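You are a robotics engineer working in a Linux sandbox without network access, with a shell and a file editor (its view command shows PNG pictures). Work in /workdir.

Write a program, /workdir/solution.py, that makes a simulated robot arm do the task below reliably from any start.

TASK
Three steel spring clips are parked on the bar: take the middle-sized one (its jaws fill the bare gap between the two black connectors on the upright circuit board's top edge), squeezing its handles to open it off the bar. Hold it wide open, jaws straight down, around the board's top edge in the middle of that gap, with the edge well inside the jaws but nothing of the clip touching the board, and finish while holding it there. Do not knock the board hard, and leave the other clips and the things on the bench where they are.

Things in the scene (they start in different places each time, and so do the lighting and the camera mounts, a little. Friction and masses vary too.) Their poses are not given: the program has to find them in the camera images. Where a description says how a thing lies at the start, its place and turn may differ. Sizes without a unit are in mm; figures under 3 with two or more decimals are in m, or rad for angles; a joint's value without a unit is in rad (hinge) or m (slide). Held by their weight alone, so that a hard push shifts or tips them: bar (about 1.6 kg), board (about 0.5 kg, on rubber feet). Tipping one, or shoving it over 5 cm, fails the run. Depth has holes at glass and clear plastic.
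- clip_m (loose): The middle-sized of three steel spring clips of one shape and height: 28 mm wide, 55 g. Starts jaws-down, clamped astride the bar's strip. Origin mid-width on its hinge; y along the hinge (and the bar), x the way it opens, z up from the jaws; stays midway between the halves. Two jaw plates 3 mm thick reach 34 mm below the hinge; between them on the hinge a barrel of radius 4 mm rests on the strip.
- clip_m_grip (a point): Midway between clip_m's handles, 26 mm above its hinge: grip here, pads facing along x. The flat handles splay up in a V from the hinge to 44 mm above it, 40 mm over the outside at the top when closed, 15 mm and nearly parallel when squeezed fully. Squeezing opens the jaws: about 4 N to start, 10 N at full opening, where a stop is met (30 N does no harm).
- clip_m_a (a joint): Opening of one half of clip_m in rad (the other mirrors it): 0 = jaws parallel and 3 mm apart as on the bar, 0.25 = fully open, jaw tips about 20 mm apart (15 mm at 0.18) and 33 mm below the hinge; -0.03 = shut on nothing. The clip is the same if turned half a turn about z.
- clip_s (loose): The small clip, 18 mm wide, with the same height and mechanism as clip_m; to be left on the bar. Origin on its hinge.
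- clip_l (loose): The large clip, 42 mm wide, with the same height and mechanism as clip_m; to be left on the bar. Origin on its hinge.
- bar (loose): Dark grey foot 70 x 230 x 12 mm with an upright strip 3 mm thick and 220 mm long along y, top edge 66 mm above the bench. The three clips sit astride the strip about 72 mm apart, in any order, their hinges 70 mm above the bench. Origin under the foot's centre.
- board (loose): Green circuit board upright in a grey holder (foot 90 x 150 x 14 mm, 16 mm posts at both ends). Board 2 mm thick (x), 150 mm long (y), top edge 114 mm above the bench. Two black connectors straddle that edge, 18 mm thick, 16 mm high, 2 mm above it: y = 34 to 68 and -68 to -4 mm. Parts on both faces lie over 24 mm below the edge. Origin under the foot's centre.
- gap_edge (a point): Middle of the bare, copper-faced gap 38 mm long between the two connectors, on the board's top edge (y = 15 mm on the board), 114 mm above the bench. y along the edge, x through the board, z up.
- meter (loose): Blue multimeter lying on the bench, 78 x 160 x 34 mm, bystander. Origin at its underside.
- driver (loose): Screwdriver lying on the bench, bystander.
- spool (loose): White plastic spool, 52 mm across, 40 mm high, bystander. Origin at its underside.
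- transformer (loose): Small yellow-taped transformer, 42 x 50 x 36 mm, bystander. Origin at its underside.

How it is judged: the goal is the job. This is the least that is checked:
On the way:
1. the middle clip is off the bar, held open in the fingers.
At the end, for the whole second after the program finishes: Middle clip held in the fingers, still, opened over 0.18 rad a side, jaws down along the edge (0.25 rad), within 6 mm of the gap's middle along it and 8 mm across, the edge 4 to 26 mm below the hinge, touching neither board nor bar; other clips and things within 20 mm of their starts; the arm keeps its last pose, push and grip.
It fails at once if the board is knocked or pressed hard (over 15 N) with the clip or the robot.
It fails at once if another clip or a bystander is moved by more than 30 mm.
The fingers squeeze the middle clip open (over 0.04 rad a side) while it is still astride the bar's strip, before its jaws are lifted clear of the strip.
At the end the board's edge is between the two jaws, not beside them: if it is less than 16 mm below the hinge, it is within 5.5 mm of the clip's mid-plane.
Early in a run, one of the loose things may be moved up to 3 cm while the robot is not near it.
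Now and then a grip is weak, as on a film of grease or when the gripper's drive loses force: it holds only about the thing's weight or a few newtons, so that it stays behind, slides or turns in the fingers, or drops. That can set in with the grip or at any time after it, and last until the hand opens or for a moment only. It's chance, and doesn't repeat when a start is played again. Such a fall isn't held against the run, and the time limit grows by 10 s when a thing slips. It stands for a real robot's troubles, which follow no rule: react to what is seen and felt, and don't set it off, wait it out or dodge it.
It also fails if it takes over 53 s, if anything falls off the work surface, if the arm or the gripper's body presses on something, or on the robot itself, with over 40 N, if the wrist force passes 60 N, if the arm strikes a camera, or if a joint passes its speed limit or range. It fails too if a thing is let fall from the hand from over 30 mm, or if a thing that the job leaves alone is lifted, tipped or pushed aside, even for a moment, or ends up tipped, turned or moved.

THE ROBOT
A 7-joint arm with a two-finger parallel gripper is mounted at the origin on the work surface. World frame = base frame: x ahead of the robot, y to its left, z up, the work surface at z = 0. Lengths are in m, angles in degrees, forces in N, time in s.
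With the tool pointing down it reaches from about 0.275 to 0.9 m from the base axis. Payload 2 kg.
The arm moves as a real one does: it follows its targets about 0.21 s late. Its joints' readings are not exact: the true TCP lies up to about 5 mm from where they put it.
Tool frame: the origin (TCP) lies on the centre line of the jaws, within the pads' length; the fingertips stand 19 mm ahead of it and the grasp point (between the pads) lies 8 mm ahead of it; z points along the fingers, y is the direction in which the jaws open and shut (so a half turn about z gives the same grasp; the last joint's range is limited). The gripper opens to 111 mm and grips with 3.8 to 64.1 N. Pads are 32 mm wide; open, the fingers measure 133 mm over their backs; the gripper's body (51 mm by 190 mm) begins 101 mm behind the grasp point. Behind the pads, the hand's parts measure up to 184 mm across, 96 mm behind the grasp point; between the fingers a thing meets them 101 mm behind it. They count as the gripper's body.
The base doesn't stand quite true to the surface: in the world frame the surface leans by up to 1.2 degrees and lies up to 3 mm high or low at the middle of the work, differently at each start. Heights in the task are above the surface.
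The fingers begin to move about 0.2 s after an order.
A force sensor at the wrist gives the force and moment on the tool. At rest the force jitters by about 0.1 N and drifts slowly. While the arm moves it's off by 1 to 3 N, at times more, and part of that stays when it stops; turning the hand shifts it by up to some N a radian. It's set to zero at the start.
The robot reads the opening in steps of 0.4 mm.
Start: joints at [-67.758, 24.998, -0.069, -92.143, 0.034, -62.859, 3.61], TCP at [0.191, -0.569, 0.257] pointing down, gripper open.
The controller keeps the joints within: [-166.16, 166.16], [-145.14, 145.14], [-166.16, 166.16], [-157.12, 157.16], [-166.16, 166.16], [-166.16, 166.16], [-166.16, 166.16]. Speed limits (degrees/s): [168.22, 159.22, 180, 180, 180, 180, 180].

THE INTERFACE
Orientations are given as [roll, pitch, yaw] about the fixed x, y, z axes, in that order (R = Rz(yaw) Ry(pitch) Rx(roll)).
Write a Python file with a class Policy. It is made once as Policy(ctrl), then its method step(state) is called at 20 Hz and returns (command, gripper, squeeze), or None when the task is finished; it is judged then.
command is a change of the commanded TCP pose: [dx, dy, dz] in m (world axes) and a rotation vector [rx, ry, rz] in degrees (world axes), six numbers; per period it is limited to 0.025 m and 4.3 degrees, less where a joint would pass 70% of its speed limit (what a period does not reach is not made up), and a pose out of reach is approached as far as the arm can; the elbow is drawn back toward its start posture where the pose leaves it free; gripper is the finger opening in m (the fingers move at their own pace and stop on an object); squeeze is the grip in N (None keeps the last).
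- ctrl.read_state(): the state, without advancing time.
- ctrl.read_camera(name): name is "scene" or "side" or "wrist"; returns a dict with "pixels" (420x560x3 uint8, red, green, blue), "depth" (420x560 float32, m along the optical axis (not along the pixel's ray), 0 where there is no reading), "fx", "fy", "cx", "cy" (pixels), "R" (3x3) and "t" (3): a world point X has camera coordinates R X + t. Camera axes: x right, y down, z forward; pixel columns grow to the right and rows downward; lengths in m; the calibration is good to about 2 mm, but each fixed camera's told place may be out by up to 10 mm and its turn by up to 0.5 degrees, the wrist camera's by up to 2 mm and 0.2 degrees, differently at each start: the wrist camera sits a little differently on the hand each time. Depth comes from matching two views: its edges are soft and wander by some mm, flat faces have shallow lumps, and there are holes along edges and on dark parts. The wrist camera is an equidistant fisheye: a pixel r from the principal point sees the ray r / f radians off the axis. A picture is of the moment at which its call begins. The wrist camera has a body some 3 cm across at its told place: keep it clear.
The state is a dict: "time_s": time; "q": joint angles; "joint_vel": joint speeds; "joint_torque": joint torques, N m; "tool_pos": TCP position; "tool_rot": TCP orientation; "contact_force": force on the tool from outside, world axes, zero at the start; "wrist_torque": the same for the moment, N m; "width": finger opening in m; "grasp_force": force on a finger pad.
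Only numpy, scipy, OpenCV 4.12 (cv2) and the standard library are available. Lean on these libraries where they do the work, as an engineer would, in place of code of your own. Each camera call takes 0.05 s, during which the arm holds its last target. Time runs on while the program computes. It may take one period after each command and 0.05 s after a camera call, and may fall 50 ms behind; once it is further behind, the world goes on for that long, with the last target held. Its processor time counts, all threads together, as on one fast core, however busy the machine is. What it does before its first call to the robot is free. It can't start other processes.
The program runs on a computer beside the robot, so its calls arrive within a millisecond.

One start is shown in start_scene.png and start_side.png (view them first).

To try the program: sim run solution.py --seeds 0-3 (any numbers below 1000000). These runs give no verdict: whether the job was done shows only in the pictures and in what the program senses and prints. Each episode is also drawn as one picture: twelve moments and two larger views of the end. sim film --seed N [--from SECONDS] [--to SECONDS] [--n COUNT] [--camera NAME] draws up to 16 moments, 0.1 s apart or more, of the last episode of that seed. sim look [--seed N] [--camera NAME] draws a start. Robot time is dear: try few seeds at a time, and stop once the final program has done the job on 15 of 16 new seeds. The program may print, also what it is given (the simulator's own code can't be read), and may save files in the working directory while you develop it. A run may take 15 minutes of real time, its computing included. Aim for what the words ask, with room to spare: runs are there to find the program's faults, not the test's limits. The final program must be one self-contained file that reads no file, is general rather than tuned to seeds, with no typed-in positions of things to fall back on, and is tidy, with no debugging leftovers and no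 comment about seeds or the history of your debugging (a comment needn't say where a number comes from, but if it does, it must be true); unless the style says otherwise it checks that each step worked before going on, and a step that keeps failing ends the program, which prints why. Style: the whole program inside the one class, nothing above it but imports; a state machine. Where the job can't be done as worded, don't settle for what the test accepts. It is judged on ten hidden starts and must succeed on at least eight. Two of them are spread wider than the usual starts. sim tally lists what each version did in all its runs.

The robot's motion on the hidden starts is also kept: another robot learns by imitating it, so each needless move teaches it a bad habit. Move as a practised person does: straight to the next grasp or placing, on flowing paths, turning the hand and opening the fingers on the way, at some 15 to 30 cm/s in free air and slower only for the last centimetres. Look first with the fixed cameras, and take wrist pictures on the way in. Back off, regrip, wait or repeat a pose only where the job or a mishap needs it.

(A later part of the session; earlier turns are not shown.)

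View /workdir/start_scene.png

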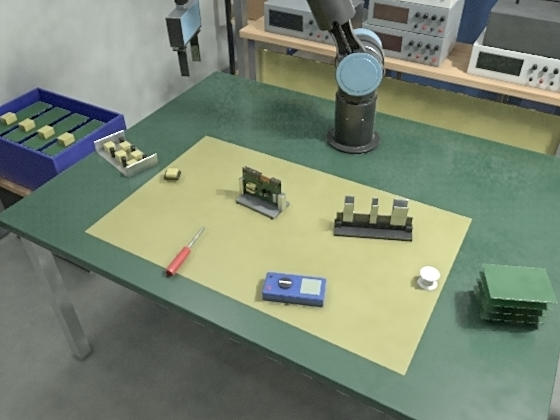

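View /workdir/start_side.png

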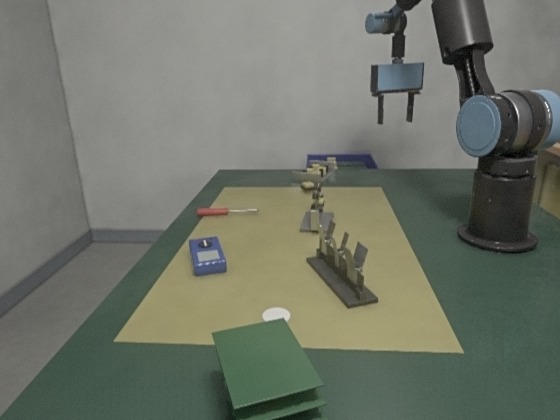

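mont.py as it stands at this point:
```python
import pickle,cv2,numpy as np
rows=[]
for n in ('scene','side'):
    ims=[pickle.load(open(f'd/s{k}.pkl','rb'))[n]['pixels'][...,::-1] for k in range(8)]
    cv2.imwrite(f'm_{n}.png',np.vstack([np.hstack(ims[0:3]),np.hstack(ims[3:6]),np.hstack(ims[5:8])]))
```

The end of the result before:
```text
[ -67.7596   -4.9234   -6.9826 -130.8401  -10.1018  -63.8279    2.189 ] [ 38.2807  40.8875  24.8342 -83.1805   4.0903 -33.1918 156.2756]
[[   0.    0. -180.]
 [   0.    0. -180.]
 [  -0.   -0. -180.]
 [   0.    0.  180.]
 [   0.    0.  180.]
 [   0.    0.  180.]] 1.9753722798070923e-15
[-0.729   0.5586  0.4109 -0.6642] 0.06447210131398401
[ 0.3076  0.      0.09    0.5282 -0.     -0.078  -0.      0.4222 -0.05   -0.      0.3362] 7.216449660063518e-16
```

```bash
cd /workdir; cat > solution.py <<'E'
import itertools
from collections import deque

import cv2
import numpy as np
from scipy.optimize import least_squares
from scipy.spatial.transform import Rotation


class Policy:
    """Takes the middle clip off the bar and holds it open around the gap in the board's edge.

    A state machine, with one do_<state> method for each state:

        survey -> reach -> squeeze -> carry -> verify -> done

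    and, only after a mishap:

        reopen    let go of a clip that is clamped or standing, to grip it anew
        set_down  park a badly held clip on the bar, or stand a shut one on the bench
        search    find the clip wherever it stayed or fell

    Poses are 4x4 matrices in the world frame, lengths in m, angles in rad. The frames of the
    things are those of the task: x across, y along, z up.
    """

    # The things.
    CLIP_WIDTHS = (0.018, 0.028, 0.042)
    CLIP_PITCH = 0.072
    JAW_LENGTH = 0.034
    BARREL_RADIUS = 0.004
    SHUT_ANGLE = -0.03
    HINGE_HEIGHT = 0.070
    BAR_FOOT = (0.070, 0.230, 0.012)
    BOARD_FOOT = (0.090, 0.150, 0.014)
    EDGE_HEIGHT = 0.114
    CONNECTOR_HEIGHT = 0.116
    CONNECTORS = ((-0.068, -0.004), (0.034, 0.068))
    GAP_MIDDLE = 0.015

    # The arm: for each joint its axis and the offset from it to the next joint.
    SHOULDER = (0.0, 0.0, 0.3076)
    LINKS = (((0, 0, 1), (0, 0.090, 0)), ((0, 1, 0), (0, 0, 0.5282)), ((0, 0, 1), (0, -0.078, 0)),
             ((0, -1, 0), (0, 0, 0.4222)), ((0, 0, 1), (0, -0.050, 0)), ((0, -1, 0), (0, 0, 0.3362)),
             ((0, 0, 1), (0, 0, 0)))
    JOINT_RANGE = np.radians([158, 137, 158, 149, 158, 158, 158])
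    FINGERTIP = 0.019
    PAD_HALF_WIDTH = 0.016
    LAG = 0.21
    PERIOD = 0.05

    # The way the job is done.
    TCP_ABOVE_HINGE = 0.034
    EDGE_BELOW_HINGE = 0.017
    GRIP_FORCE = 28.0
    APPROACH_OPENING = 0.068
    EMPTY_WIDTH = 0.011
    WIDE_OPEN_WIDTH = 0.019
    CRUISE_SPEED = 0.26
    CLEAR_HEIGHT = 0.20
    LOOK_INTERVAL = 0.24
    TRIES = {"survey": 3, "grip": 4, "search": 5, "placing": 4}
    STATE_TIMEOUT = 15.0

    def __init__(self, ctrl):
        cv2.setNumThreads(1)
        self.ctrl = ctrl
        self.state = "survey"
        self.failures = dict.fromkeys(self.TRIES, 0)
        self.now = self.entered = 0.0
        self.last_look = -np.inf
        self.fixes = 0                      # sightings of the target since the state began
        self.rays = {}
        self.camera_offsets = []            # sideways error of the wrist camera's told place

        self.target = None                  # commanded TCP pose
        self.history = deque(maxlen=12)     # recent (time, commanded position, orientation)
        self.forces = deque(maxlen=5)
        self.velocity, self.spin = np.zeros(3), np.zeros(3)
        self.opening = self.APPROACH_OPENING

        self.bar = self.board = self.gap = self.clip = self.slot = None
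        self.neighbours = []                # (place along the bar, width) of the other clips
        self.false_bars = []
        self.loose = False                  # the clip is no longer known to sit in its slot
        self.by_sides = False               # gripped across its width, not by the handles
        self.hold = self.handle_hold()      # pose of the clip in the tool frame
        self.hold_seen = -np.inf
        self.slips = 0
        self.free_force = np.zeros(3)       # wrist force while nothing is touched
        self.ground = None                  # height map of the obstacles
        self.destination = self.last_place = self.view = None
        self.on_bench = self.touching_down = self.squeeze_again = False

    # ------------------------------------------------------------------ state machine

    def step(self, state):
        self.dt = np.clip(state["time_s"] - self.now, self.PERIOD, 2 * self.PERIOD)
        self.now, self.width = state["time_s"], state["width"]
        self.joints, self.pad_force = np.radians(state["q"]), state["grasp_force"]
        self.tool = self.pose(Rotation.from_euler("xyz", state["tool_rot"], degrees=True), state["tool_pos"])
        self.forces.append(np.array(state["contact_force"]))
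        if self.target is None:
            self.target = self.tool.copy()
        self.command = np.zeros(6)

        if self.now - self.entered > self.STATE_TIMEOUT:
            self.give_up(f"'{self.state}' does not come to an end")
        else:
            getattr(self, "do_" + self.state)()
        if self.state in ("done", "failed"):
            return None
        return self.command, self.opening, self.GRIP_FORCE

    def enter(self, state):
        self.state, self.entered, self.fixes = state, self.now, 0

    def report(self, text):
        print(f"{self.now:5.2f} s: {text}")

    def give_up(self, why):
        self.report(f"giving up: {why}")
        self.enter("failed")

    def retry(self, step, why, state):
        """Counts a failure of a step and goes on with the given state, if tries are left."""
        self.failures[step] += 1
        if self.failures[step] > self.TRIES[step]:
            self.give_up(f"the {step} keeps failing ({why})")
        else:
            self.report(why)
            self.enter(state)

    def do_survey(self):
        """Finds bar and board with the fixed cameras and chooses how to turn the hand for each."""
        bars, boards = [], []
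        for name in ("scene", "side"):
            cam = self.picture(name)
            cloud = self.cloud(cam)
            for sheet in self.upright_sheets(cloud):
                bar, board = self.match_outlines(cam, sheet)
                if all(self.apart(bar[1], place) > 0.08 for place in self.false_bars):
                    bars.append((*bar, cam, cloud))
                boards.append(board)
        pairs = [(bar, board) for bar in bars for board in boards
                 if min(bar[0], board[0]) > 0.25 and self.apart(bar[1], board[1]) > 0.12]
        if not pairs:
            return self.retry("survey", "bar and board not found", "survey")
        (_, self.bar, cam, cloud), (_, self.board, gap_y) = max(pairs, key=lambda p: p[0][0] + p[1][0])
        self.gap = self.shifted(self.board, y=gap_y, z=self.EDGE_HEIGHT)
        self.clip = self.shifted(self.bar, y=self.guess_slot(cam, cloud), z=self.HINGE_HEIGHT)

        plans = [(self.route_cost([self.hand_at(clip), self.hand_at(self.over_edge(gap))]), clip, gap)
                 for clip in self.both_ways(self.clip) for gap in self.both_ways(self.gap)]
        cost, self.clip, self.gap = min(plans, key=lambda plan: plan[0])
        if np.isinf(cost):
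            return self.retry("survey", "bar or board out of reach", "survey")
        self.enter("reach")

    def do_reach(self):
        """Brings the open fingers around the clip, correcting by wrist pictures on the way in."""
        goal = self.hand_at(self.clip)
        above = self.tool[2, 3] - goal[2, 3]
        near = self.apart(self.tool, goal) < 0.14 or (not self.loose and self.apart(self.tool, self.bar) < 0.18)
        if self.loose:
            self.fixes = 2
        elif near and (above > 0.025 or self.fixes < 2) and self.look_due():
            self.fixes += self.look_at_bar(self.picture("wrist"))
            goal = self.hand_at(self.clip)
        if self.fixes < 2 and self.stalled():
            self.false_bars.append(self.bar)
            return self.retry("survey", "no middle clip seen where the bar was expected", "survey")

        self.travel(goal, entry=0.045, slack=0.002, hover=(0.10, 0.06, 0.0)[min(self.fixes, 2)], final_speed=0.07)
        if self.arrived(goal, 0.003):
            self.enter("squeeze")

    def do_squeeze(self):
        """Closes the fingers and checks that the clip is there and has opened fully."""
        self.opening = 0.0
        elapsed = self.now - self.entered
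        # The handles' tops rise as they swing upright, and the hand goes with them.
        give = 0.002 if elapsed > 0.1 and not self.by_sides else 0.0
        self.steer(self.hand_at(self.shifted(self.clip, z=give)), 0.03, 0.03)

        low, high = (0.024, 0.033) if self.by_sides else (self.EMPTY_WIDTH, self.WIDE_OPEN_WIDTH)
        if low < self.width < high and self.pad_force > self.GRIP_FORCE / 2:
            self.report("clip gripped")
            self.slips, self.hold_seen = 0, -np.inf
            if self.by_sides:
                self.enter("set_down")
            else:
                self.enter("carry")
        elif elapsed > 1.2:
            self.squeeze_again = self.width > low and not self.squeeze_again
            self.last_place = self.clip
            self.retry("grip", f"grip failed at {1000 * self.width:.0f} mm and {self.pad_force:.0f} N", "reopen")

    def do_carry(self):
        """Lifts the open clip, takes it across and lowers it around the edge, watching both."""
        if self.grip_failed():
            return
        held = self.tool @ self.hold
        above = held[2, 3] - self.over_edge(self.gap)[2, 3]
        near = self.apart(held, self.gap) < 0.12
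        if self.look_due(1 if near else 2) and above > -0.008:
            cam = self.picture("wrist")
            self.look_at_held_clip(cam)
            if near and (above > 0.015 or self.fixes < 2):
                self.fixes += self.look_at_board(cam)
        if self.slips >= 3:
            self.destination = min(self.both_ways(self.slot), key=lambda slot: self.route_cost([self.hand_at(slot)]))
            self.on_bench = False
            return self.retry("grip", "the clip keeps slipping: back to the bar", "set_down")
        sure = min(self.fixes, 2) if self.now - self.hold_seen < 1.0 else 0
        if sure < 2 and self.stalled():
            return self.give_up("the gap or the held clip cannot be made out")
        if above > 0.018:
            self.free_force = np.mean(self.forces, axis=0)

        goal = self.hand_at(self.over_edge(self.gap))
        self.travel(goal, entry=0.025, slack=0.0012, hover=(0.06, 0.04, 0.0)[sure], final_speed=0.045)
        if self.arrived(goal, 0.0012):
            self.enter("verify")

    def do_verify(self):
        """Checks by sight and touch that the clip is around the edge and clear of the board."""
        self.steer(self.hand_at(self.over_edge(self.gap)), 0.03, 0.03)
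        if self.grip_failed() or not self.look_due():
            return
        cam = self.picture("wrist")
        slips = self.slips
        seen = self.look_at_held_clip(cam) and self.look_at_board(cam)
        error = self.to_local(self.over_edge(self.gap), (self.tool @ self.hold)[:3, 3])
        push = np.linalg.norm(np.mean(self.forces, axis=0) - self.free_force)
        if not seen or push > 2.5:
            self.retry("placing", f"clip not seen clear of the board ({push:.1f} N): lifting it again", "carry")
        elif self.slips > slips or np.abs(error).max() > 0.002:
            self.retry("placing", "clip off the gap's middle: correcting", "carry")
            self.fixes = 2
        else:
            self.report("holding the clip open around the edge; off by {:.1f} mm across, {:.1f} mm along, "
                        "{:.1f} mm in height".format(*1000 * error) + f"; contact {push:.1f} N")
            self.enter("done")

    def grip_failed(self):
        """Reacts if the carried clip has left the fingers or has forced them apart."""
        held = self.tool @ self.hold
        if self.width < self.EMPTY_WIDTH:
            self.last_place, self.view = held, None
            self.retry("grip", "the clip has left the fingers", "search")
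        elif self.width > self.WIDE_OPEN_WIDTH + 0.002:
            if self.astride(held):
                self.halt()
                self.clip = self.last_place = held
                self.squeeze_again = False
                self.retry("grip", "the grip gave way and the clip has clamped on", "reopen")
            else:
                self.survey_ground(held, self.picture("wrist"))
                if self.plan_standing(held, [self.target]):
                    self.retry("grip", "the grip gave way: standing the clip on the bench", "set_down")
                else:
                    self.give_up("the grip gave way and there is no room to put the clip down")
        return self.state not in ("carry", "verify")

    def do_set_down(self):
        """Takes the held clip to its destination and feels for the last millimetres."""
        held = self.tool @ self.hold
        if self.width < self.EMPTY_WIDTH:
            self.touching_down, self.last_place, self.view = False, held, None
            return self.retry("grip", "the clip has left the fingers", "search")
        if self.on_bench and not self.by_sides and self.width < self.WIDE_OPEN_WIDTH:
            self.report("the grip holds again")
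            self.touching_down = False
            return self.enter("carry")

        if not self.touching_down:
            if not self.on_bench and held[2, 3] > self.gap[2, 3] + 0.04 and self.look_due():
                self.look_at_held_clip(self.picture("wrist"))
            goal = self.hand_at(self.shifted(self.destination, z=0.007))
            self.travel(goal, entry=0.035, slack=0.002, hover=0.0, final_speed=0.06)
            self.touching_down = self.arrived(goal, 0.002)
            self.free_force = np.mean(self.forces, axis=0)
            return
        goal = self.hand_at(self.shifted(self.destination, z=-0.008))
        self.steer(goal, 0.02, 0.008)
        if self.forces[-1][2] - self.free_force[2] > 2.0 or self.arrived(goal, 0.001):
            self.halt()
            self.touching_down = self.squeeze_again = False
            self.last_place = held
            self.enter("reopen")

    def do_reopen(self):
        """Opens the fingers, gently until they are off the handles."""
        if self.opening < 0.046:
            self.opening = max(self.opening, self.width - 0.002) + 0.04 * self.dt
            return
        self.opening = self.APPROACH_OPENING
        if self.width > self.APPROACH_OPENING - 0.004:
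            self.view = None
            self.enter("squeeze" if self.squeeze_again else "search")

    def do_search(self):
        """Looks down on the place where the clip was last, finds it and plans the next grip."""
        self.opening = self.APPROACH_OPENING
        if self.view is None:
            self.view = self.view_of(self.last_place)
        self.travel(self.view, entry=0.0, slack=0.002, hover=0.0, final_speed=0.2)
        if not self.arrived(self.view, 0.012):
            return
        cam = self.picture("wrist")
        clip = self.find_loose_clip(cam)
        if clip is None:
            turn = self.failures["search"] * np.pi / 2
            self.view = self.view_of(self.shifted(self.last_place, 0.09 * np.cos(turn), 0.09 * np.sin(turn)))
            return self.retry("search", "clip not in view", "search")
        self.survey_ground(clip, cam)
        if self.plan_pick(clip):
            self.report("clip found " + ("upright" if clip[2, 2] > 0.8 else "lying"))
            self.loose, self.squeeze_again = True, False
            self.enter("reach")
        else:
            self.give_up("the clip lies where the fingers cannot take it")

    # ------------------------------------------------------------------ motion

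    def travel(self, goal, entry, slack, hover, final_speed):
        """One period of an arch to the goal: up, across, and down as the hand comes into line.

        The last `entry` is only entered within about `slack` of the goal's vertical, and the
        hand stays at least `hover` above the goal.
        """
        self.follow_arm()
        height, bench = self.target[2, 3], self.gap[2, 3] - self.EDGE_HEIGHT
        clear = bench + self.CLEAR_HEIGHT + (0.02 if self.opening == 0 else 0.0)
        off = max(self.apart(self.target, goal), 0.05 * self.turn(self.target, goal).magnitude())
        levels = np.maximum.accumulate([goal[2, 3], goal[2, 3] + entry, clear, clear + 0.04])
        level = np.interp(off, [slack, 3 * slack, 0.025, 0.2], levels)
        level = min(level, max(height, clear + 0.01))
        aim = goal.copy()
        aim[2, 3] = max(level, goal[2, 3] + hover)

        across = np.interp(height, [clear - 0.068, clear - 0.02], [0.0, self.CRUISE_SPEED])
        if off < 0.01:
            across = max(across, 0.04)
        if aim[2, 3] > height:
            vertical = 0.22
        else:
            vertical = np.interp(height - goal[2, 3], [0.02, 0.07], [final_speed, 0.2])
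        self.steer(aim, across, vertical)

    def steer(self, aim, across, vertical):
        """Sets this period's command: toward the aim, with bounded speeds and accelerations."""
        error = aim[:3, 3] - self.target[:3, 3]
        self.velocity[:2] = self.chase(error[:2], self.velocity[:2], across, 0.45)
        self.velocity[2:] = self.chase(error[2:], self.velocity[2:], vertical, 0.40)
        self.spin = self.chase(self.turn(self.target, aim).as_rotvec(), self.spin, 3.5 * across, 2.2)
        move = self.limited(self.velocity * self.dt, 0.024)
        place = self.target[:2, 3] + move[:2]
        move[:2] += place * max(0.0, 0.285 / np.linalg.norm(place) - 1)    # keeps off the base
        self.send(move, self.limited(self.spin * self.dt, np.radians(4.2)))

    def chase(self, error, speed, top, accel):
        distance, ease = np.linalg.norm(error) + 1e-12, 0.12 * accel
        wanted = error / distance * min(top, np.sqrt(2 * accel * distance + ease ** 2) - ease)
        return speed + self.limited(wanted - speed, 1.6 * accel * self.dt)

    def send(self, move, turn):
        self.command = self.command + np.r_[move, np.degrees(turn)]
        self.target = self.moved(self.target, move, turn)
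        self.history.append((self.now, self.target))

    def halt(self):
        """Draws the command back to where the arm is now."""
        self.velocity, self.spin = np.zeros(3), np.zeros(3)
        self.send(self.limited(self.tool[:3, 3] - self.target[:3, 3], 0.02), np.zeros(3))

    def follow_arm(self):
        """Allows for commands that the controller cut short, seen as a lasting miss of the arm."""
        if len(self.history) < self.history.maxlen or self.now - self.history[-1][0] > 3 * self.PERIOD:
            return
        times, poses = zip(*self.history)
        due = poses[np.argmin(np.abs(np.array(times) + self.LAG - self.now))]
        move = self.tool[:3, 3] - due[:3, 3]
        move -= self.limited(move, 0.0008 + 0.15 * np.linalg.norm(poses[-1][:3, 3] - poses[0][:3, 3]))
        turn = self.turn(due, self.tool).as_rotvec()
        turn -= self.limited(turn, 0.005 + 0.15 * self.turn(poses[0], poses[-1]).magnitude())
        if (move.any() or turn.any()) and np.linalg.norm(self.forces[-1]) < 4.0:
            self.target = self.moved(self.target, 0.3 * move, 0.3 * turn)
            self.history.extend([(time, self.moved(pose, 0.3 * move, 0.3 * turn)) for time, pose in self.history])

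    def arrived(self, goal, tolerance):
        return (np.linalg.norm(self.tool[:3, 3] - goal[:3, 3]) < tolerance
                and self.turn(self.tool, goal).magnitude() < 0.03)

    def stalled(self):
        """Whether the hand has been waiting in one place for some time."""
        return (self.now - self.entered > 3.0
                and np.linalg.norm(self.history[0][1][:3, 3] - self.target[:3, 3]) < 0.0003)

    # ------------------------------------------------------------------ planning

    def hand_at(self, clip):
        return clip @ np.linalg.inv(self.hold)

    def over_edge(self, gap):
        return self.shifted(gap, z=self.EDGE_BELOW_HINGE)

    def handle_hold(self):
        """The clip in the tool frame when gripped from straight above."""
        return self.pose(np.array([[0.0, 1, 0], [1, 0, 0], [0, 0, -1]]), [0, 0, self.TCP_ABOVE_HINGE])

    def astride(self, held):
        """Whether the jaws reach around the bar's strip or the board's edge."""
        strip_top = self.shifted(self.slot, z=-self.BARREL_RADIUS)
        places = (self.to_local(edge, held[:3, 3]) for edge in (strip_top, self.gap))
        return any(abs(x) < 0.012 and abs(y) < 0.03 and z < self.JAW_LENGTH - 0.008 for x, y, z in places)

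    def view_of(self, place):
        """A pose, pointing down, from which the wrist camera sees the place beyond the fingers."""
        bench = self.gap[2, 3] - self.EDGE_HEIGHT
        views = []
        for heading in np.arctan2(self.tool[1, 1], self.tool[0, 1]) + np.arange(8) * np.pi / 4:
            view = self.pose(Rotation.from_euler("xz", [np.pi, heading + np.pi / 2]),
                             [*place[:2, 3], bench + self.CLEAR_HEIGHT + 0.01])
            views.append(self.shifted(view, x=-0.02))
        views.sort(key=lambda view: self.turn(self.tool, view).magnitude())
        return next((view for view in views if np.isfinite(self.route_cost([view]))), views[0])

    def kinematics(self, joints):
        """The tool's pose and its Jacobian."""
        rotation, position, axes, origins = np.eye(3), np.array(self.SHOULDER), [], []
        for angle, (axis, offset) in zip(joints, self.LINKS):
            axes.append(rotation @ axis)
            origins.append(position)
            rotation = rotation @ cv2.Rodrigues(angle * np.array(axis, float))[0]
            position = position + rotation @ offset
        jacobian = np.hstack([np.cross(axes, position - np.array(origins)), axes]).T
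        return self.pose(rotation * [-1, -1, 1], position), jacobian

    def route_cost(self, goals):
        """Joint travel for going straight through the goals; infinite if the arm cannot."""
        joints, cost = self.joints.copy(), 0.0
        for goal in goals:
            for left in (8, 7, 6, 5, 4, 3, 2, 1, 1):
                tool, jacobian = self.kinematics(joints)
                error = np.r_[goal[:3, 3] - tool[:3, 3], self.turn(tool, goal).as_rotvec()] / left
                elbow = -joints[2] / left
                change = np.linalg.lstsq(np.vstack([jacobian, np.eye(7)[2]]), np.r_[error, elbow], rcond=None)[0]
                joints += change
                cost += np.linalg.norm(change)
                if (np.abs(joints) > self.JOINT_RANGE).any() or max(joints[3], joints[5]) > -0.25:
                    return np.inf
        return cost

    def survey_ground(self, clip, wrist_cam):
        """Makes a height map, in 4 mm cells, of everything on the bench but the clip."""
        far = self.cloud(self.picture("scene"))
        far = far[np.linalg.norm(far[:, :2] - clip[:2, 3], axis=1) > 0.15]
        parts = []
        for points, least in ((far, 0.02), (self.cloud(wrist_cam), 0.005)):
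            points = points[self.in_work_area(points, 0.15)]
            plane = self.bench_plane(points[::11])
            height = points[:, 2] - points[:, :2] @ plane[:2] - plane[2]
            own = (np.abs(self.to_local(clip, points) - [0, 0, 0.005]) < [0.028, 0.021, 0.046]).all(1)
            parts.append(np.c_[points[:, :2], height][(height > least) & (height < 0.125) & ~own])
        tops = [(self.board, 0.0, 0.17)] + [(self.bar, y, width) for y, width in self.neighbours]
        for frame, y, length in tops:
            grid = np.meshgrid(self.span(0.02, 0.002), y + self.span(length / 2, 0.002))
            points = self.to_world(frame, *grid, 0.0).reshape(-1, 3)
            parts.append(np.c_[points[:, :2], np.full(len(points), self.CONNECTOR_HEIGHT)])
        points = np.vstack(parts)
        ground = np.zeros((600, 600), np.float32)
        np.maximum.at(ground, self.ground_cells(points), points[:, 2])
        self.ground = (plane, cv2.dilate(ground, np.ones((3, 3), np.uint8)))

    @staticmethod
    def ground_cells(points):
        return tuple(np.clip((points[:, :2] / 0.004 + 300).astype(int), 0, 599).T)

    def clearance(self, points):
        """Least height of the points above the obstacles below them."""
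        plane, ground = self.ground
        return np.min(points[:, 2] - points[:, :2] @ plane[:2] - plane[2] - ground[self.ground_cells(points)])

    def hand_fits(self, tool):
        """Whether the hand, with the fingers open, can come straight down to this pose."""
        def box(*ranges):
            return self.to_world(tool, *np.meshgrid(*[np.linspace(*r) for r in ranges])).reshape(-1, 3)
        inner, pad = self.APPROACH_OPENING / 2, self.PAD_HALF_WIDTH
        fingers = [box((-pad, pad, 5), (side * inner, side * (inner + 0.011), 2), (-0.09, self.FINGERTIP, 12))
                   for side in (-1, 1)]
        bulk = [box((-0.036, 0.036, 8), (-0.105, 0.105, 20), (-0.20, -0.088, 10)),     # body
                box((0.06, 0.11, 5), (-0.025, 0.025, 5), (-0.205, -0.155, 5)),         # camera
                box((-0.06, 0.06, 10), (-0.10, 0.10, 16), (-0.40, -0.26, 10))]         # wrist
        return self.clearance(np.vstack(fingers)) > 0.002 and self.clearance(np.vstack(bulk)) > 0.008

    def picks(self, clip):
        """Yields (tool pose, by the sides?) for the clip as it is, the best first."""
        if clip[2, 2] > 0.8:
            for way in self.both_ways(clip):
                yield way @ np.linalg.inv(self.handle_hold()), False
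            return
        # A lying clip is gripped across whichever axis is more level, the hand leaning toward
        # the handles, so that it leans the other way by as much once the clip is upright.
        by_sides = abs(clip[2, 1]) < abs(clip[2, 0])
        closing = clip[:3, 1 if by_sides else 0]
        down = np.array([0.0, 0.0, -1.0]) + closing[2] * closing
        down /= np.linalg.norm(down)
        to_jaws = np.cross(closing, down)
        to_jaws *= -np.sign(to_jaws @ clip[:3, 2])
        for lean, extra, side in itertools.product(np.radians([42, 32, 52, 22, 12]), (0.0, 0.008), (1, -1)):
            z = np.cos(lean) * down + np.sin(lean) * to_jaws
            y = np.cross(z, to_jaws)
            y *= side / np.linalg.norm(y)
            corner = self.PAD_HALF_WIDTH * np.sin(lean)
            if by_sides:
                tip = clip[:3, 3] + to_jaws * (0.028 * lean - 0.010) - down * (corner + extra - 0.007)
            else:
                tip = clip[:3, 3] - to_jaws * (0.034 - 0.006 * lean) - down * (corner + extra - 0.010)
            yield self.pose(np.c_[np.cross(y, z), y, z], tip - self.FINGERTIP * z), by_sides

    def plan_pick(self, clip):
        """Chooses a grip on the found clip from which the job can go on."""
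        plans = []
        for rank, (tool, self.by_sides) in enumerate(self.picks(clip)):
            if plans and rank % 2 == 0:
                break
            self.hold = np.linalg.inv(tool) @ clip
            if not self.hand_fits(tool) or np.isinf(self.route_cost([tool])):
                continue
            if self.by_sides:
                if self.plan_standing(clip, [tool]):
                    cost = self.route_cost([tool, self.hand_at(self.destination)])
                    plans.append((cost, self.hold, self.gap, self.destination))
            else:
                for gap in self.both_ways(self.gap):
                    cost = self.route_cost([tool, self.hand_at(self.over_edge(gap))])
                    if np.isfinite(cost):
                        plans.append((cost, self.hold, gap, None))
        if plans:
            self.clip = clip
            _, self.hold, self.gap, self.destination = min(plans, key=lambda plan: plan[0])
        return bool(plans)

    def plan_standing(self, clip, before):
        """Chooses a free spot near the clip, and a heading, to stand it on its jaws."""
        options = []
        for dx, dy in itertools.product(self.span(0.2, 0.04), repeat=2):
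            spot = clip[:2, 3] + [dx, dy]
            room = self.to_world(self.frame(self.ground[0], spot, 0.0), *np.meshgrid(*2 * [self.span(0.06, 0.008)]), 0.004)
            if 0.36 < np.linalg.norm(spot) < 0.75 and self.clearance(room.reshape(-1, 3)) > 0:
                options.append((np.hypot(dx, dy), spot))
        places = []
        for distance, spot in sorted(options, key=lambda option: option[0])[:10]:
            for heading in np.arange(12) * np.pi / 6:
                place = self.shifted(self.frame(self.ground[0], spot, heading), z=self.JAW_LENGTH)
                places.append((distance + 0.2 * self.turn(clip, place).magnitude(), place))
        for _, place in sorted(places, key=lambda option: option[0]):
            if self.hand_fits(self.hand_at(place)) and np.isfinite(self.route_cost([*before, self.hand_at(place)])):
                self.destination, self.on_bench = place, True
                return True
        return False

    # ------------------------------------------------------------------ fixed cameras

    @staticmethod
    def in_work_area(points, margin=0.0):
        x, y, z = points.T
        radius = np.hypot(x, y)
        return (x > 0.15 - margin) & (radius > 0.25 - margin) & (radius < 0.9 + margin) \
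            & (np.abs(y) < 0.52 + margin) & (np.abs(z) < 0.16)

    def upright_sheets(self, cloud):
        """Frames of the thin upright things on the bench, by voting for line segments from above."""
        points = cloud[self.in_work_area(cloud)]
        plane = self.bench_plane(points[::11])
        height = points[:, 2] - points[:, :2] @ plane[:2] - plane[2]
        xy = points[(height > 0.045) & (height < 0.125), :2]
        sheets = []
        while len(sheets) < 4 and len(xy) > 60:
            lines = []
            for heading in np.radians(np.arange(0, 180, 4)):
                axes = np.array([[np.cos(heading), np.sin(heading)], [-np.sin(heading), np.cos(heading)]])
                cells = xy @ axes.T / 0.005
                low = cells.min(0)
                index = (cells - low).astype(int)
                shape = index.max(0) + 1
                votes = np.bincount(np.ravel_multi_index(index.T, shape), minlength=shape.prod()).reshape(shape)
                votes = cv2.boxFilter(votes.astype(np.float32), -1, (3, 31), borderType=cv2.BORDER_CONSTANT)
                _, count, _, (j, i) = cv2.minMaxLoc(votes)
                lines.append((count, axes, (low + [i + 0.5, j + 0.5]) * 0.005 @ axes))
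            _, axes, centre = max(lines, key=lambda line: line[0])
            along, across = np.abs((xy - centre) @ axes.T).T
            own = xy[(along < 0.10) & (across < 0.015)].astype(np.float32)
            dx, dy, x, y = cv2.fitLine(own, cv2.DIST_L1, 0, 0.001, 0.001).ravel()
            sheets.append(self.frame(plane, (x, y), np.arctan2(dy, dx)))
            xy = xy[(along > 0.10) | (across > 0.03)]
        return sheets

    def match_outlines(self, cam, sheet):
        """How well a sheet matches the bar, (score, frame), and the board, (score, frame, gap's y)."""
        ys, zs = self.span(0.21, 0.003), np.arange(0.030, 0.135, 0.003)
        beyond = self.depth_beyond(cam, self.to_world(sheet, 0.0, *np.meshgrid(ys, zs)))
        solid = np.where(beyond < -0.05, 0, np.clip((0.05 - beyond) / 0.025, -1, 1)).astype(np.float32)
        y, z = np.meshgrid(self.span(0.126, 0.003), zs)

        def match(boxes, half_length):
            shape = np.max([self.inside(y, low, high, 0.004) * self.inside(z, 0, top, 0.004) for low, high, top in boxes], 0)
            pattern = ((2 * shape - 1) * (np.abs(y) < half_length)).astype(np.float32)
            scores = cv2.matchTemplate(solid, pattern, cv2.TM_CCORR)[0] / np.abs(pattern).sum()
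            return scores.max(), self.shifted(sheet, y=ys[scores.argmax() + y.shape[1] // 2])

        clips = [(slot - 0.015, slot + 0.015, 0.114) for slot in (-self.CLIP_PITCH, 0, self.CLIP_PITCH)]
        boards = []
        for side in (1, -1):
            connectors = [(*sorted((side * low, side * high)), 0.122) for low, high in self.CONNECTORS]
            boards.append((*match([(-0.075, 0.075, 0.110), (-0.083, 0.083, 0.07)] + connectors, 0.1), side * self.GAP_MIDDLE))
        return match([(-0.11, 0.11, 0.066)] + clips, 0.13), max(boards, key=lambda board: board[0])

    def guess_slot(self, cam, cloud):
        """Place along the bar of the clip whose handles look neither largest nor smallest."""
        x, y, z = self.to_local(self.bar, cloud).T
        handles = (np.abs(x) < 0.035) & (z > 0.074) & (z < 0.13)
        pixel_area = (cloud[handles] @ cam["R"][2] + cam["t"][2]) ** 2
        areas = np.histogram(y[handles], np.arange(-1.5, 2) * self.CLIP_PITCH, weights=pixel_area)[0]
        return (np.argsort(areas)[1] - 1) * self.CLIP_PITCH

    # ------------------------------------------------------------------ wrist camera

    def look_due(self, intervals=1):
        return self.now - self.last_look > intervals * self.LOOK_INTERVAL

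    def look_at_bar(self, cam):
        """Updates the poses of the bar and of the middle clip; tells whether both were seen."""
        score, bar = self.find_foot(cam, self.bar, self.BAR_FOOT)
        if score < 0.3:
            return False

        # Along the bar: where are the handles' inner faces, and which widths explain them best?
        ys, cell = self.span(0.125, 0.0005), 0.0005
        z = np.tile(np.linspace(0.016, 0.036, 8), 2)[:, None]
        x = (0.004 + 0.3 * z) * np.repeat([-1, 1], 8)[:, None]
        profile = self.evidence(cam, self.to_world(bar, x, ys, z + self.HINGE_HEIGHT), 0.010).mean(0)
        scores, places = np.zeros((3, 3)), np.zeros((3, 3))
        for size, width in enumerate(self.CLIP_WIDTHS):
            pattern = 2 * self.inside(self.span(0.030, cell), -width / 2, width / 2, 0.004) - 1
            match = np.convolve(profile, pattern, "same") * cell
            for slot in range(3):
                best = np.argmax(match - np.abs(ys - (slot - 1) * self.CLIP_PITCH).clip(0.02) / 2)
                scores[slot, size], places[slot, size] = match[best], ys[best]
        orders = sorted(itertools.permutations(range(3)), key=lambda order: -scores[range(3), order].sum())
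        slot = orders[0].index(1)
        rival = next(order for order in orders if order.index(1) != slot)
        if scores[range(3), orders[0]].sum() - scores[range(3), rival].sum() < 0.007:
            return False

        self.bar = bar
        clip = self.facing(self.shifted(bar, y=places[slot, 1], z=self.HINGE_HEIGHT), self.clip)
        whole = scores[slot, 1] > 0.04
        if whole:
            points = self.to_local(clip, self.cloud(cam, 2))
            points = points[(np.abs(points - [0, 0, 0.026]) < [0.022, 0.014, 0.012]).all(1)]
            fit = least_squares(lambda v: np.abs(points[:, 0] - v[0]) - v[1] - 0.3 * points[:, 2],
                                [0.0, 0.004], loss="cauchy", f_scale=0.001)
            clip = self.shifted(clip, x=fit.x[0])
        self.clip = self.slot = self.blended(self.clip, clip) if self.fixes else clip
        self.neighbours = [(places[other, size], self.CLIP_WIDTHS[size])
                           for other, size in enumerate(orders[0]) if other != slot]
        return whole

    def look_at_board(self, cam):
        """Updates the poses of the board and of its gap; tells whether they were seen."""
        def connector_tops(x, y):
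            tops = self.inside(x, -0.009, 0.009, 0.001) * sum(self.inside(y, *ends, 0.001) for ends in self.CONNECTORS)
            return (2 * tops - 1) * np.where(np.abs(x) < 0.003, tops, 1)

        score, board = self.find_foot(cam, self.board, self.BOARD_FOOT)
        if score < 0.3:
            return False
        self.board = board
        fits = [self.match_top(cam, way, self.CONNECTOR_HEIGHT, connector_tops, (0.014, 0.075), 0.006, 0.0005, [0.0])
                for way in self.both_ways(board)]
        (rival, _), (score, board) = sorted(fits, key=lambda fit: fit[0])
        if score < 0.3 or score - rival < 0.06:
            return False
        gap = self.facing(self.shifted(board, y=self.GAP_MIDDLE, z=self.EDGE_HEIGHT), self.gap)
        self.gap = self.blended(self.gap, gap) if self.fixes or self.state == "verify" else gap
        return True

    def look_at_held_clip(self, cam):
        """Updates the clip's pose in the hand from its barrel, seen between the fingers."""
        cloud = self.cloud(cam)
        points = self.to_local(self.tool @ self.hold, cloud[cloud[:, 2] > self.gap[2, 3] + 0.006])
        yz = points[(np.abs(points) < [0.002, 0.045, 0.035]).all(1), 1:]
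        if len(yz) < 60:
            return False
        lines = []
        for pitch in np.radians(np.arange(-45, 46, 3)):
            height = yz @ [-np.sin(pitch), np.cos(pitch)]
            counts, edges = np.histogram(height, 120, (-0.06, 0.06))
            level = edges[np.argmax(counts[:-1] + counts[1:]) + 1]
            lines.append(yz[np.abs(height - level) < 0.0012])
        barrel = max(lines, key=len)
        dy, dz, y, z = cv2.fitLine(barrel.astype(np.float32), cv2.DIST_L2, 0, 0.001, 0.001).ravel()
        ends = np.percentile((barrel - [y, z]) @ [dy, dz], [2, 98])
        if len(barrel) < 60 or not 0.021 < np.ptp(ends) < 0.034:
            return False

        top = self.pose(Rotation.from_euler("x", np.arctan(dz / dy)), [0, y + dy * ends.mean(), z + dz * ends.mean()])
        change = self.shifted(top, z=-self.BARREL_RADIUS)
        shift, turn = np.linalg.norm(change[:3, 3]), abs(np.arctan(dz / dy))
        if turn < 0.06:
            change[:3, :3] = np.eye(3)
        if np.isinf(self.hold_seen):
            self.hold = self.hold @ change
        elif shift > 0.003 or turn > 0.09:
            self.report(f"the clip has slid {1000 * shift:.0f} mm and turned {np.degrees(turn):.0f} degrees")
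            self.hold, self.slips = self.hold @ change, self.slips + 1
        else:
            self.hold = self.blended(self.hold, self.hold @ change, 0.3)
        self.hold_seen = self.now
        return True

    def find_foot(self, cam, expected, size):
        """(score, frame) of the rectangular foot of the bar or the board, near where it is expected."""
        def rim(x, y):
            def box(margin):
                width, length = size[0] / 2 + margin, size[1] / 2 + margin
                return self.inside(x, -width, width, 0.003) * self.inside(y, -length, length, 0.003)
            return 2 * box(0) - box(0.012) - box(-0.018)

        points = self.cloud(cam, 4)
        points = points[np.linalg.norm(points[:, :2] - expected[:2, 3], axis=1) < 0.25]
        frame = self.frame(self.bench_plane(points), expected[:2, 3], np.arctan2(expected[1, 1], expected[0, 1]))
        half = np.array(size[:2]) / 2
        _, frame = self.match_top(cam, frame, size[2], rim, half + [0.03, 0.02], 0.054, 0.003, np.radians(self.span(15, 3)))
        return self.match_top(cam, frame, size[2], rim, half + [0.018, 0.015], 0.0045, 0.0015, np.radians(self.span(2, 0.5)))

    def match_top(self, cam, frame, height, shape, half, reach, cell, turns):
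        """Slides and turns a level shape (+1 surface, -1 free) to the best (score, frame)."""
        xs, ys = self.span(half[0] + reach, cell), self.span(half[1] + reach, cell)
        seen = cv2.GaussianBlur(self.evidence(cam, self.to_world(frame, *np.meshgrid(xs, ys), height), 0.005), (0, 0), 1.5)
        x, y = np.meshgrid(self.span(half[0], cell), self.span(half[1], cell))
        fits = []
        for turn in turns:
            cos, sin = np.cos(turn), np.sin(turn)
            pattern = shape(x * cos + y * sin, y * cos - x * sin).astype(np.float32)
            _, score, _, (j, i) = cv2.minMaxLoc(cv2.matchTemplate(seen, pattern, cv2.TM_CCORR))
            fits.append((score / np.abs(pattern).sum(), xs[j + x.shape[1] // 2], ys[i + x.shape[0] // 2], turn))
        score, dx, dy, turn = max(fits)
        return score, self.shifted(frame, dx, dy, turn=turn)

    def find_loose_clip(self, cam):
        """Pose of the middle clip in any attitude near its last place, or None."""
        points = self.cloud(cam)
        points = points[np.linalg.norm(points[:, :2] - self.last_place[:2, 3], axis=1) < 0.25]
        plane = self.bench_plane(points[::7])
        height = points[:, 2] - points[:, :2] @ plane[:2] - plane[2]
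        points = points[(height > 0.0035) & (self.to_local(self.tool, points)[:, 2] > self.FINGERTIP + 0.008)]
        score, board = self.find_foot(cam, self.board, self.BOARD_FOOT)
        if score > 0.3:
            self.board = board
        known = [(self.bar, 0, (0.039, 0.119, 0.016)), (self.bar, 0, (0.008, 0.116, 0.068)),
                 (self.board, 0, (0.049, 0.079, 0.018)), (self.board, 0, (0.022, 0.09, 0.119))]
        known += [(self.bar, y, (0.024, width / 2 + 0.008, 0.12)) for y, width in self.neighbours]
        for frame, y, size in known:
            points = points[(np.abs(self.to_local(frame, points) - [0, y, 0]) > size).any(1)]
        if not len(points):
            return None

        cells = self.ground_cells(points)
        counts = np.zeros((600, 600), np.int32)
        np.add.at(counts, cells, 1)
        labels = cv2.connectedComponents((counts >= 4).astype(np.uint8))[1][cells]
        fits = []
        for label in np.flatnonzero(np.bincount(labels)[1:] > 200) + 1:
            blob = points[labels == label]
            if np.linalg.norm(np.ptp(blob[:, :2], axis=0)) < 0.15:
                fits += [self.fit_clip(cam, blob[::len(blob) // 200], guess, plane) for guess in self.clip_guesses(blob, plane)]
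        score, clip = max(fits, key=lambda fit: fit[0], default=(0, None))
        return clip if score > 0.5 else None

    def clip_guesses(self, blob, plane):
        """Starting poses for a blob: upright if it is tall, else on a face or on a side."""
        centre, _, angle = cv2.minAreaRect(blob[:, :2].astype(np.float32))
        top = np.percentile(blob[:, 2] - blob[:, :2] @ plane[:2] - plane[2], 98)
        for quarter in range(4):
            frame = self.frame(plane, centre, np.radians(angle + 90 * quarter))
            if top > 0.06 and quarter < 2:
                yield self.shifted(frame, z=top - 0.043)
            elif top <= 0.06 and np.ptp(self.to_local(frame, blob)[:, 1]) > 0.045:
                on_side = Rotation.from_matrix([[-1, 0, 0], [0, 0, 1], [0, 1, 0]])
                on_face = Rotation.from_euler("zx", [90, -77], degrees=True)
                yield frame @ self.pose(on_side, [0, -0.005, max(0.014, top - 0.014)])
                yield frame @ self.pose(on_face, [0, -0.003, max(0.011, top - 0.030)])

    def fit_clip(self, cam, points, guess, plane):
        """Fits the middle clip's shape to the points; returns (score, pose)."""
        angle = self.SHUT_ANGLE if guess[2, 3] - plane @ [*guess[:2, 3], 1] < 0.05 else 0.0
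        swing = np.array([[np.cos(angle), np.sin(angle)], [-np.sin(angle), np.cos(angle)]])
        plates = np.array([[[0.0055, 0.0], [0.0183, 0.0425]], [[0.003, 0.0], [0.003, -0.0325]]]) @ swing
        half_width = self.CLIP_WIDTHS[1] / 2

        def placed(v):
            return guess @ self.pose(Rotation.from_rotvec(v[3:] / 0.03), v[:3])

        def distance(v):
            x, y, z = self.to_local(placed(v), points).T
            xz = np.c_[np.abs(x), z]
            section = np.hypot(x, z) - self.BARREL_RADIUS
            for root, tip in plates:
                share = np.clip((xz - root) @ (tip - root) / np.sum((tip - root) ** 2), 0, 1)
                section = np.minimum(section, np.linalg.norm(xz - root - share[:, None] * (tip - root), axis=1) - 0.0015)
            outside = np.array([section, np.abs(y) - half_width])
            return np.linalg.norm(outside.clip(0), axis=0) + np.minimum(outside.max(0), 0)

        v = np.zeros(6)
        for scale in (0.003, 0.001):
            v = least_squares(lambda v: np.r_[distance(v), v[3:]], v, loss="cauchy", f_scale=scale,
                              x_scale=0.002, max_nfev=10).x
        # The clip must explain the points, and the camera must not see through any part of it.
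        section = np.vstack([np.linspace(root, tip, 10) for root, tip in plates])
        x, z = np.vstack([section, section * [-1, 1]]).T[:, :, None]
        body = self.to_world(placed(v), x, self.span(half_width - 0.002, 0.002), z)
        return np.mean(np.abs(distance(v)) < 0.002) - 2 * np.mean(self.depth_beyond(cam, body) > 0.012), placed(v)

    # ------------------------------------------------------------------ pictures

    def picture(self, name):
        cam = dict(self.ctrl.read_camera(name), name=name)
        if name != "wrist":
            return cam
        self.last_look = self.now
        if self.state == "reach":
            # The open pads lie evenly about the tool's axis, which shows the camera's sideways error.
            x, y, z = self.to_local(self.tool, self.cloud(cam, 2)).T
            y = y[(np.abs(x) < 0.010) & (np.abs(z) < 0.012) & (np.abs(np.abs(y) - self.width / 2) < 0.006)]
            if min(np.sum(y > 0), np.sum(y < 0)) > 5:
                self.camera_offsets.append((np.median(y[y > 0]) + np.median(y[y < 0])) / 2)
        if self.camera_offsets:
            cam["t"] = cam["t"] + cam["R"] @ self.tool[:3, 1] * np.median(self.camera_offsets)
        return cam

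    def cloud(self, cam, stride=1):
        """World points of the pixels that have a depth."""
        if cam["name"] not in self.rays:
            v, u = np.indices(cam["depth"].shape)
            x, y = (u - cam["cx"]) / cam["fx"], (v - cam["cy"]) / cam["fy"]
            radius = np.hypot(x, y) + 1e-9
            stretch = np.tan(radius) / radius if cam["name"] == "wrist" else 1.0
            self.rays[cam["name"]] = np.dstack([x * stretch, y * stretch, np.ones_like(x)])
        depth = cam["depth"][::stride, ::stride]
        points = (self.rays[cam["name"]][::stride, ::stride] * depth[..., None]).reshape(-1, 3)
        return (np.compress(depth.ravel() > 0, points, axis=0) - cam["t"]) @ cam["R"]

    @staticmethod
    def depth_beyond(cam, points):
        """How far beyond each point of a grid the camera sees; -1 where it has no reading."""
        x, y, z = np.moveaxis(points @ cam["R"].T + cam["t"], -1, 0)
        radius = np.hypot(x, y) + 1e-9
        scale = np.arctan2(radius, z) / radius if cam["name"] == "wrist" else 1 / z
        u, v = cam["cx"] + cam["fx"] * scale * x, cam["cy"] + cam["fy"] * scale * y
        depth = cv2.remap(cam["depth"], u.astype(np.float32), v.astype(np.float32), cv2.INTER_NEAREST)
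        return np.where(depth > 0, depth - z, -1.0)

    def evidence(self, cam, points, tolerance):
        """+1 where a surface is seen at the point, -1 where it is seen through, 0 where it is hidden."""
        beyond = self.depth_beyond(cam, points)
        return (np.abs(beyond) <= tolerance).astype(np.float32) - (beyond > tolerance)

    @staticmethod
    def bench_plane(points):
        """(a, b, c) of the bench's surface, z = a x + b y + c."""
        design = np.c_[points[:, :2], np.ones(len(points))]
        keep = np.abs(points[:, 2]) < 0.04
        for tolerance in (0.015, 0.008, 0.005, 0.004, 0.004):
            plane = np.linalg.lstsq(design[keep], points[keep, 2], rcond=None)[0]
            keep = np.abs(points[:, 2] - design @ plane) < tolerance
        return plane

    # ------------------------------------------------------------------ geometry

    @staticmethod
    def pose(rotation, position):
        pose = np.eye(4)
        pose[:3, :3] = rotation.as_matrix() if isinstance(rotation, Rotation) else rotation
        pose[:3, 3] = position
        return pose

    def frame(self, plane, xy, heading):
        """A frame on the bench at xy, its y axis along the heading."""
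        z = np.array([-plane[0], -plane[1], 1.0])
        x = np.cross([np.cos(heading), np.sin(heading), 0.0], z)
        axes = np.c_[x, np.cross(z, x), z]
        return self.pose(axes / np.linalg.norm(axes, axis=0), [*xy, plane @ [*xy, 1.0]])

    def shifted(self, pose, x=0.0, y=0.0, z=0.0, turn=0.0):
        """The pose shifted along its own axes, then turned about its z."""
        return pose @ self.pose(Rotation.from_rotvec([0, 0, turn]), [x, y, z])

    def moved(self, pose, move, turn):
        """The pose moved and turned about the world's axes."""
        return self.pose(Rotation.from_rotvec(turn).as_matrix() @ pose[:3, :3], pose[:3, 3] + move)

    def both_ways(self, pose):
        return pose, self.shifted(pose, turn=np.pi)

    def facing(self, pose, like):
        return max(self.both_ways(pose), key=lambda way: way[:3, 1] @ like[:3, 1])

    def blended(self, old, new, share=0.5):
        """Averages two sightings, unless they differ by more than noise."""
        move = new[:3, 3] - old[:3, 3]
        if np.linalg.norm(move) > 0.003:
            return new
        return self.moved(old, share * move, share * self.turn(old, new).as_rotvec())

    @staticmethod
    def turn(start, end):
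        return Rotation.from_matrix(end[:3, :3] @ start[:3, :3].T)

    @staticmethod
    def apart(a, b):
        return np.linalg.norm(a[:2, 3] - b[:2, 3])

    @staticmethod
    def to_world(frame, x, y, z):
        return np.stack(np.broadcast_arrays(x, y, z), -1) @ frame[:3, :3].T + frame[:3, 3]

    @staticmethod
    def to_local(frame, points):
        return (points - frame[:3, 3]) @ frame[:3, :3]

    @staticmethod
    def limited(vector, length):
        return vector * min(1.0, length / (np.linalg.norm(vector) + 1e-12))

    @staticmethod
    def span(half, cell):
        count = round(half / cell)
        return np.arange(-count, count + 1) * cell

    @staticmethod
    def inside(value, low, high, soft):
        return np.clip(np.minimum(value - low, high - value) / soft + 0.5, 0, 1)
E
cat > t5.py <<'E'
# offline replay of perception on recordings
import pickle,sys,time,numpy as np
from solution import *
np.set_printoptions(precision=1,suppress=True,linewidth=160)
class C:
    def read_camera(s,n): return s.c[n]
for k in range(11):
    log,pics=pickle.load(open(f'r/{k}.pkl','rb'))
    c=C();P=Policy(c);c.c={'scene':pics[0][2],'side':dict(pics[0][2],depth=pics[0][2]['depth'])}
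    t=time.time();P.step(log[0][0]);g=[l for l in log if l[2]=='squeeze'][0][3]
    print(k,P.state,'%.2f'%(time.time()-t),'clip guess err',(P.clip[:2,3]-g[:2])*1e3,'gap',(P.gap[:2,3]-log[-1][3][:2])*1e3)
    o=[]
    for n,st,cam,s in pics[1:]:
        if n!='wrist':continue
        P.tool=P.pose(Rotation.from_euler("xyz",st["tool_rot"],degrees=True),st["tool_pos"]);P.width=st['width'];P.state=s;c.c={n:cam};t=time.time()
        cam=P.picture(n)
        if s=='reach': r=P.look_at_bar(cam);P.fixes+=r;o.append(f'{int(r)}:{(P.clip[:2,3]-g[:2])*1e3} {(time.time()-t)*1e3:.0f}ms')
        elif st['tool_pos'][2]>.16:
            r=P.look_at_held_clip(cam);b=''
            if P.apart(P.tool,P.gap)<.12: b=int(P.look_at_board(cam)),(P.gap[:2,3]-log[-1][3][:2])*1e3
            o.append(f'\n    {int(r)} {P.hold[:3,3]*1e3} {b} {(time.time()-t)*1e3:.0f}ms' if k<3 or not r or (b and not b[0]) else '')
    print('   ',*o)
for k in range(8):
    d=pickle.load(open(f'd/s{k}.pkl','rb'));c=C();c.c=d;P=Policy(c);P.step(d['st']);print(k,P.state,P.clip[:2,3]*1e3,P.gap[:2,3]*1e3)
E
OMP_NUM_THREADS=1 python3 t5.py
```

```text
0 reach 0.57 clip guess err [10.6  0.6] gap [-9.9 10.2]
    0:[-0.6 -1. ] 81ms 0:[-1.1 -0.1] 70ms 1:[-0.8  0. ] 102ms 1:[-0.8  0. ] 93ms 1:[-0.7  0. ] 92ms 
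    1 [-1.4  0.  37.6]  37ms 
    1 [-1.3  0.  37.6]  33ms 
    1 [-1.2  0.  37.5] (0, array([-9.9, 10.2])) 124ms 
    1 [-1.   0.  37.5] (1, array([-0.8, -0.1])) 109ms 
    1 [-1.2  0.  37.5] (1, array([-0.8, -0.3])) 111ms 
    1 [-1.2  0.  37.5] (1, array([-0.8, -0.2])) 107ms 
    1 [-1.2  0.  37.5] (1, array([-1. ,  0.1])) 98ms 
    1 [-1.2  0.  37.5] (1, array([-0.6, -0.2])) 101ms 
    1 [-1.2  0.  37.5] (1, array([-0.5, -0.4])) 103ms 
    1 [-1.4  0.  37.5] (1, array([-0.4, -0.5])) 99ms 
    1 [-1.5  0.  37.5] (1, array([-0.3, -0.6])) 110ms 
    1 [-1.3  0.  37.5] (1, array([-0.3, -0.6])) 117ms
1 reach 0.36 clip guess err [-0.5  3.1] gap [-14.4  12.5]
    1:[-0.2 -2.2] 99ms 1:[-0.1 -1.1] 84ms 1:[ 0.2 -0.1] 85ms 1:[0.2 0.1] 86ms 1:[0.3 0.2] 88ms 
    1 [ 0.3  0.  37.8]  36ms 
    1 [ 0.2  0.  37.8]  37ms 
    1 [ 0.4  0.  37.8] (1, array([0.2, 3.8])) 107ms 
    1 [ 0.3  0.  37.8] (1, array([0.3, 2.8])) 108ms 
    1 [ 0.3  0.  37.8] (1, array([1.2, 2. ])) 105ms 
    1 [ 0.1  0.  37.8] (1, array([1.7, 1.4])) 109ms 
    1 [ 0.1  0.  37.7] (1, array([1.4, 1.2])) 108ms 
    1 [ 0.2  0.  37.7] (1, array([0.9, 1.2])) 108ms 
    1 [ 0.2  0.  37.7] (1, array([0.8, 0.8])) 107ms 
    1 [ 0.   0.  37.7] (1, array([1.1, 1.2])) 110ms 
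    1 [ 0.   0.  37.7] (1, array([1.4, 1.1])) 111ms
2 reach 0.34 clip guess err [10.1 11.5] gap [-2.  11.9]
    1:[0.5 1.5] 112ms 0:[0.5 1.5] 57ms 0:[0.5 1.5] 61ms 0:[0.5 1.5] 57ms 0:[0.5 1.5] 65ms 
    1 [-0.3  0.  37. ] (1, array([-1.3,  3.1])) 102ms 
    1 [-0.2  0.  37. ] (1, array([-1. ,  2.6])) 106ms 
    1 [-0.1  0.  37. ] (1, array([-0.9,  1.8])) 108ms 
    1 [ 0.  0. 37.] (1, array([-0.2,  1.6])) 110ms 
    1 [-0.1  0.  37. ] (1, array([0.2, 1.5])) 114ms 
    1 [-0.2  0.  37.1] (1, array([-0.1,  1.7])) 107ms 
    1 [-0.3  0.  37.1] (1, array([-0.4,  1.4])) 104ms 
    1 [-0.4  0.  37.1] (1, array([-0.2,  1.5])) 105ms 
    1 [-0.5  0.  37.1] (1, array([-0. ,  1.6])) 108ms
3 reach 0.35 clip guess err [16.  -0.1] gap [-6.3 -0.6]
    1:[-0.8  1.3] 93ms 1:[-0.6  1.8] 90ms 1:[-0.7  1.8] 89ms 1:[-0.8  2. ] 81ms 1:[-0.5  2.1] 92ms 1:[-0.4  1.6] 80ms 0:[-0.4  1.6] 58ms 1:[-0.5  1.1] 91ms        
4 reach 0.26 clip guess err [ 0.1 -8.9] gap [-17.2   3.3]
    0:[ 0.1 -8.9] 79ms 0:[ 0.1 -8.9] 63ms 1:[0.7 0.8] 79ms 1:[0.8 0.6] 80ms 1:[0.9 0.5] 78ms 1:[0.9 0.1] 79ms  
    1 [-0.   0.  36.7] (0, array([-17.2,   3.3])) 95ms         
5 reach 0.27 clip guess err [ -0.8 -12.3] gap [ 34.5 -14.4]
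    0:[ -0.8 -12.3] 82ms 0:[ -0.8 -12.3] 68ms 1:[0.9 1.4] 83ms 0:[0.9 1.4] 65ms 0:[0.9 1.4] 68ms   
    1 [-1.   0.  35.9] (0, array([ 34.5, -14.4])) 104ms          
6 reach 0.28 clip guess err [-3.1 -3.6] gap [-19.2   3.7]
    1:[-1.6 -0.4] 99ms 1:[-1.6 -0.7] 66ms 1:[-0.9  0.1] 60ms 1:[-0.6  0.1] 80ms 1:[-0.6 -0.2] 87ms            
7 reach 0.29 clip guess err [-7.6  7.4] gap [ 7.2 13.4]
    1:[ 0.9 -0.6] 98ms 1:[0.4 0. ] 83ms 1:[0.7 0.7] 75ms 1:[0.6 0.9] 61ms 1:[0.4 0.7] 74ms           
8 reach 0.23 clip guess err [5.5 3.6] gap [-4.2 29.8]
    1:[-1.2 -1.3] 80ms 1:[-0.8 -0.7] 59ms 1:[-0.6 -0.6] 65ms 1:[-0.5 -0.6] 65ms 1:[-0.5 -0.6] 60ms            
9 reach 0.32 clip guess err [1.3 3.9] gap [-18.7  -3.3]
    0:[ 21.5 -68.8] 76ms 0:[ 21.5 -68.8] 59ms 1:[-0.6  0.1] 77ms 1:[-0.5  0.4] 75ms 1:[-0.4  0.5] 81ms 1:[-0.2  0.1] 79ms          
10 reach 0.38 clip guess err [17.4 -4.9] gap [-5.7 -6.4]
    0:[0.  0.3] 83ms 1:[-0.1  0.3] 79ms 1:[-0.1  0.3] 84ms 1:[0.1 0. ] 61ms 1:[0.  0.1] 77ms           
0 reach [535.1 260.5] [ 558.9 -185.7]
1 reach [ 598.3 -173.8] [618.3 256.8]
2 reach [561.2 110.8] [577.6 -58.8]
3 reach [515.  -60.6] [545.  271.4]
4 reach [526.  308.4] [ 463.1 -204.4]
5 reach [ 374.6 -240.5] [631.4 179.7]
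6 reach [497.2  62.2] [487.  -81.5]
7 reach [ 431.7 -136.1] [519.2 333.1]
```

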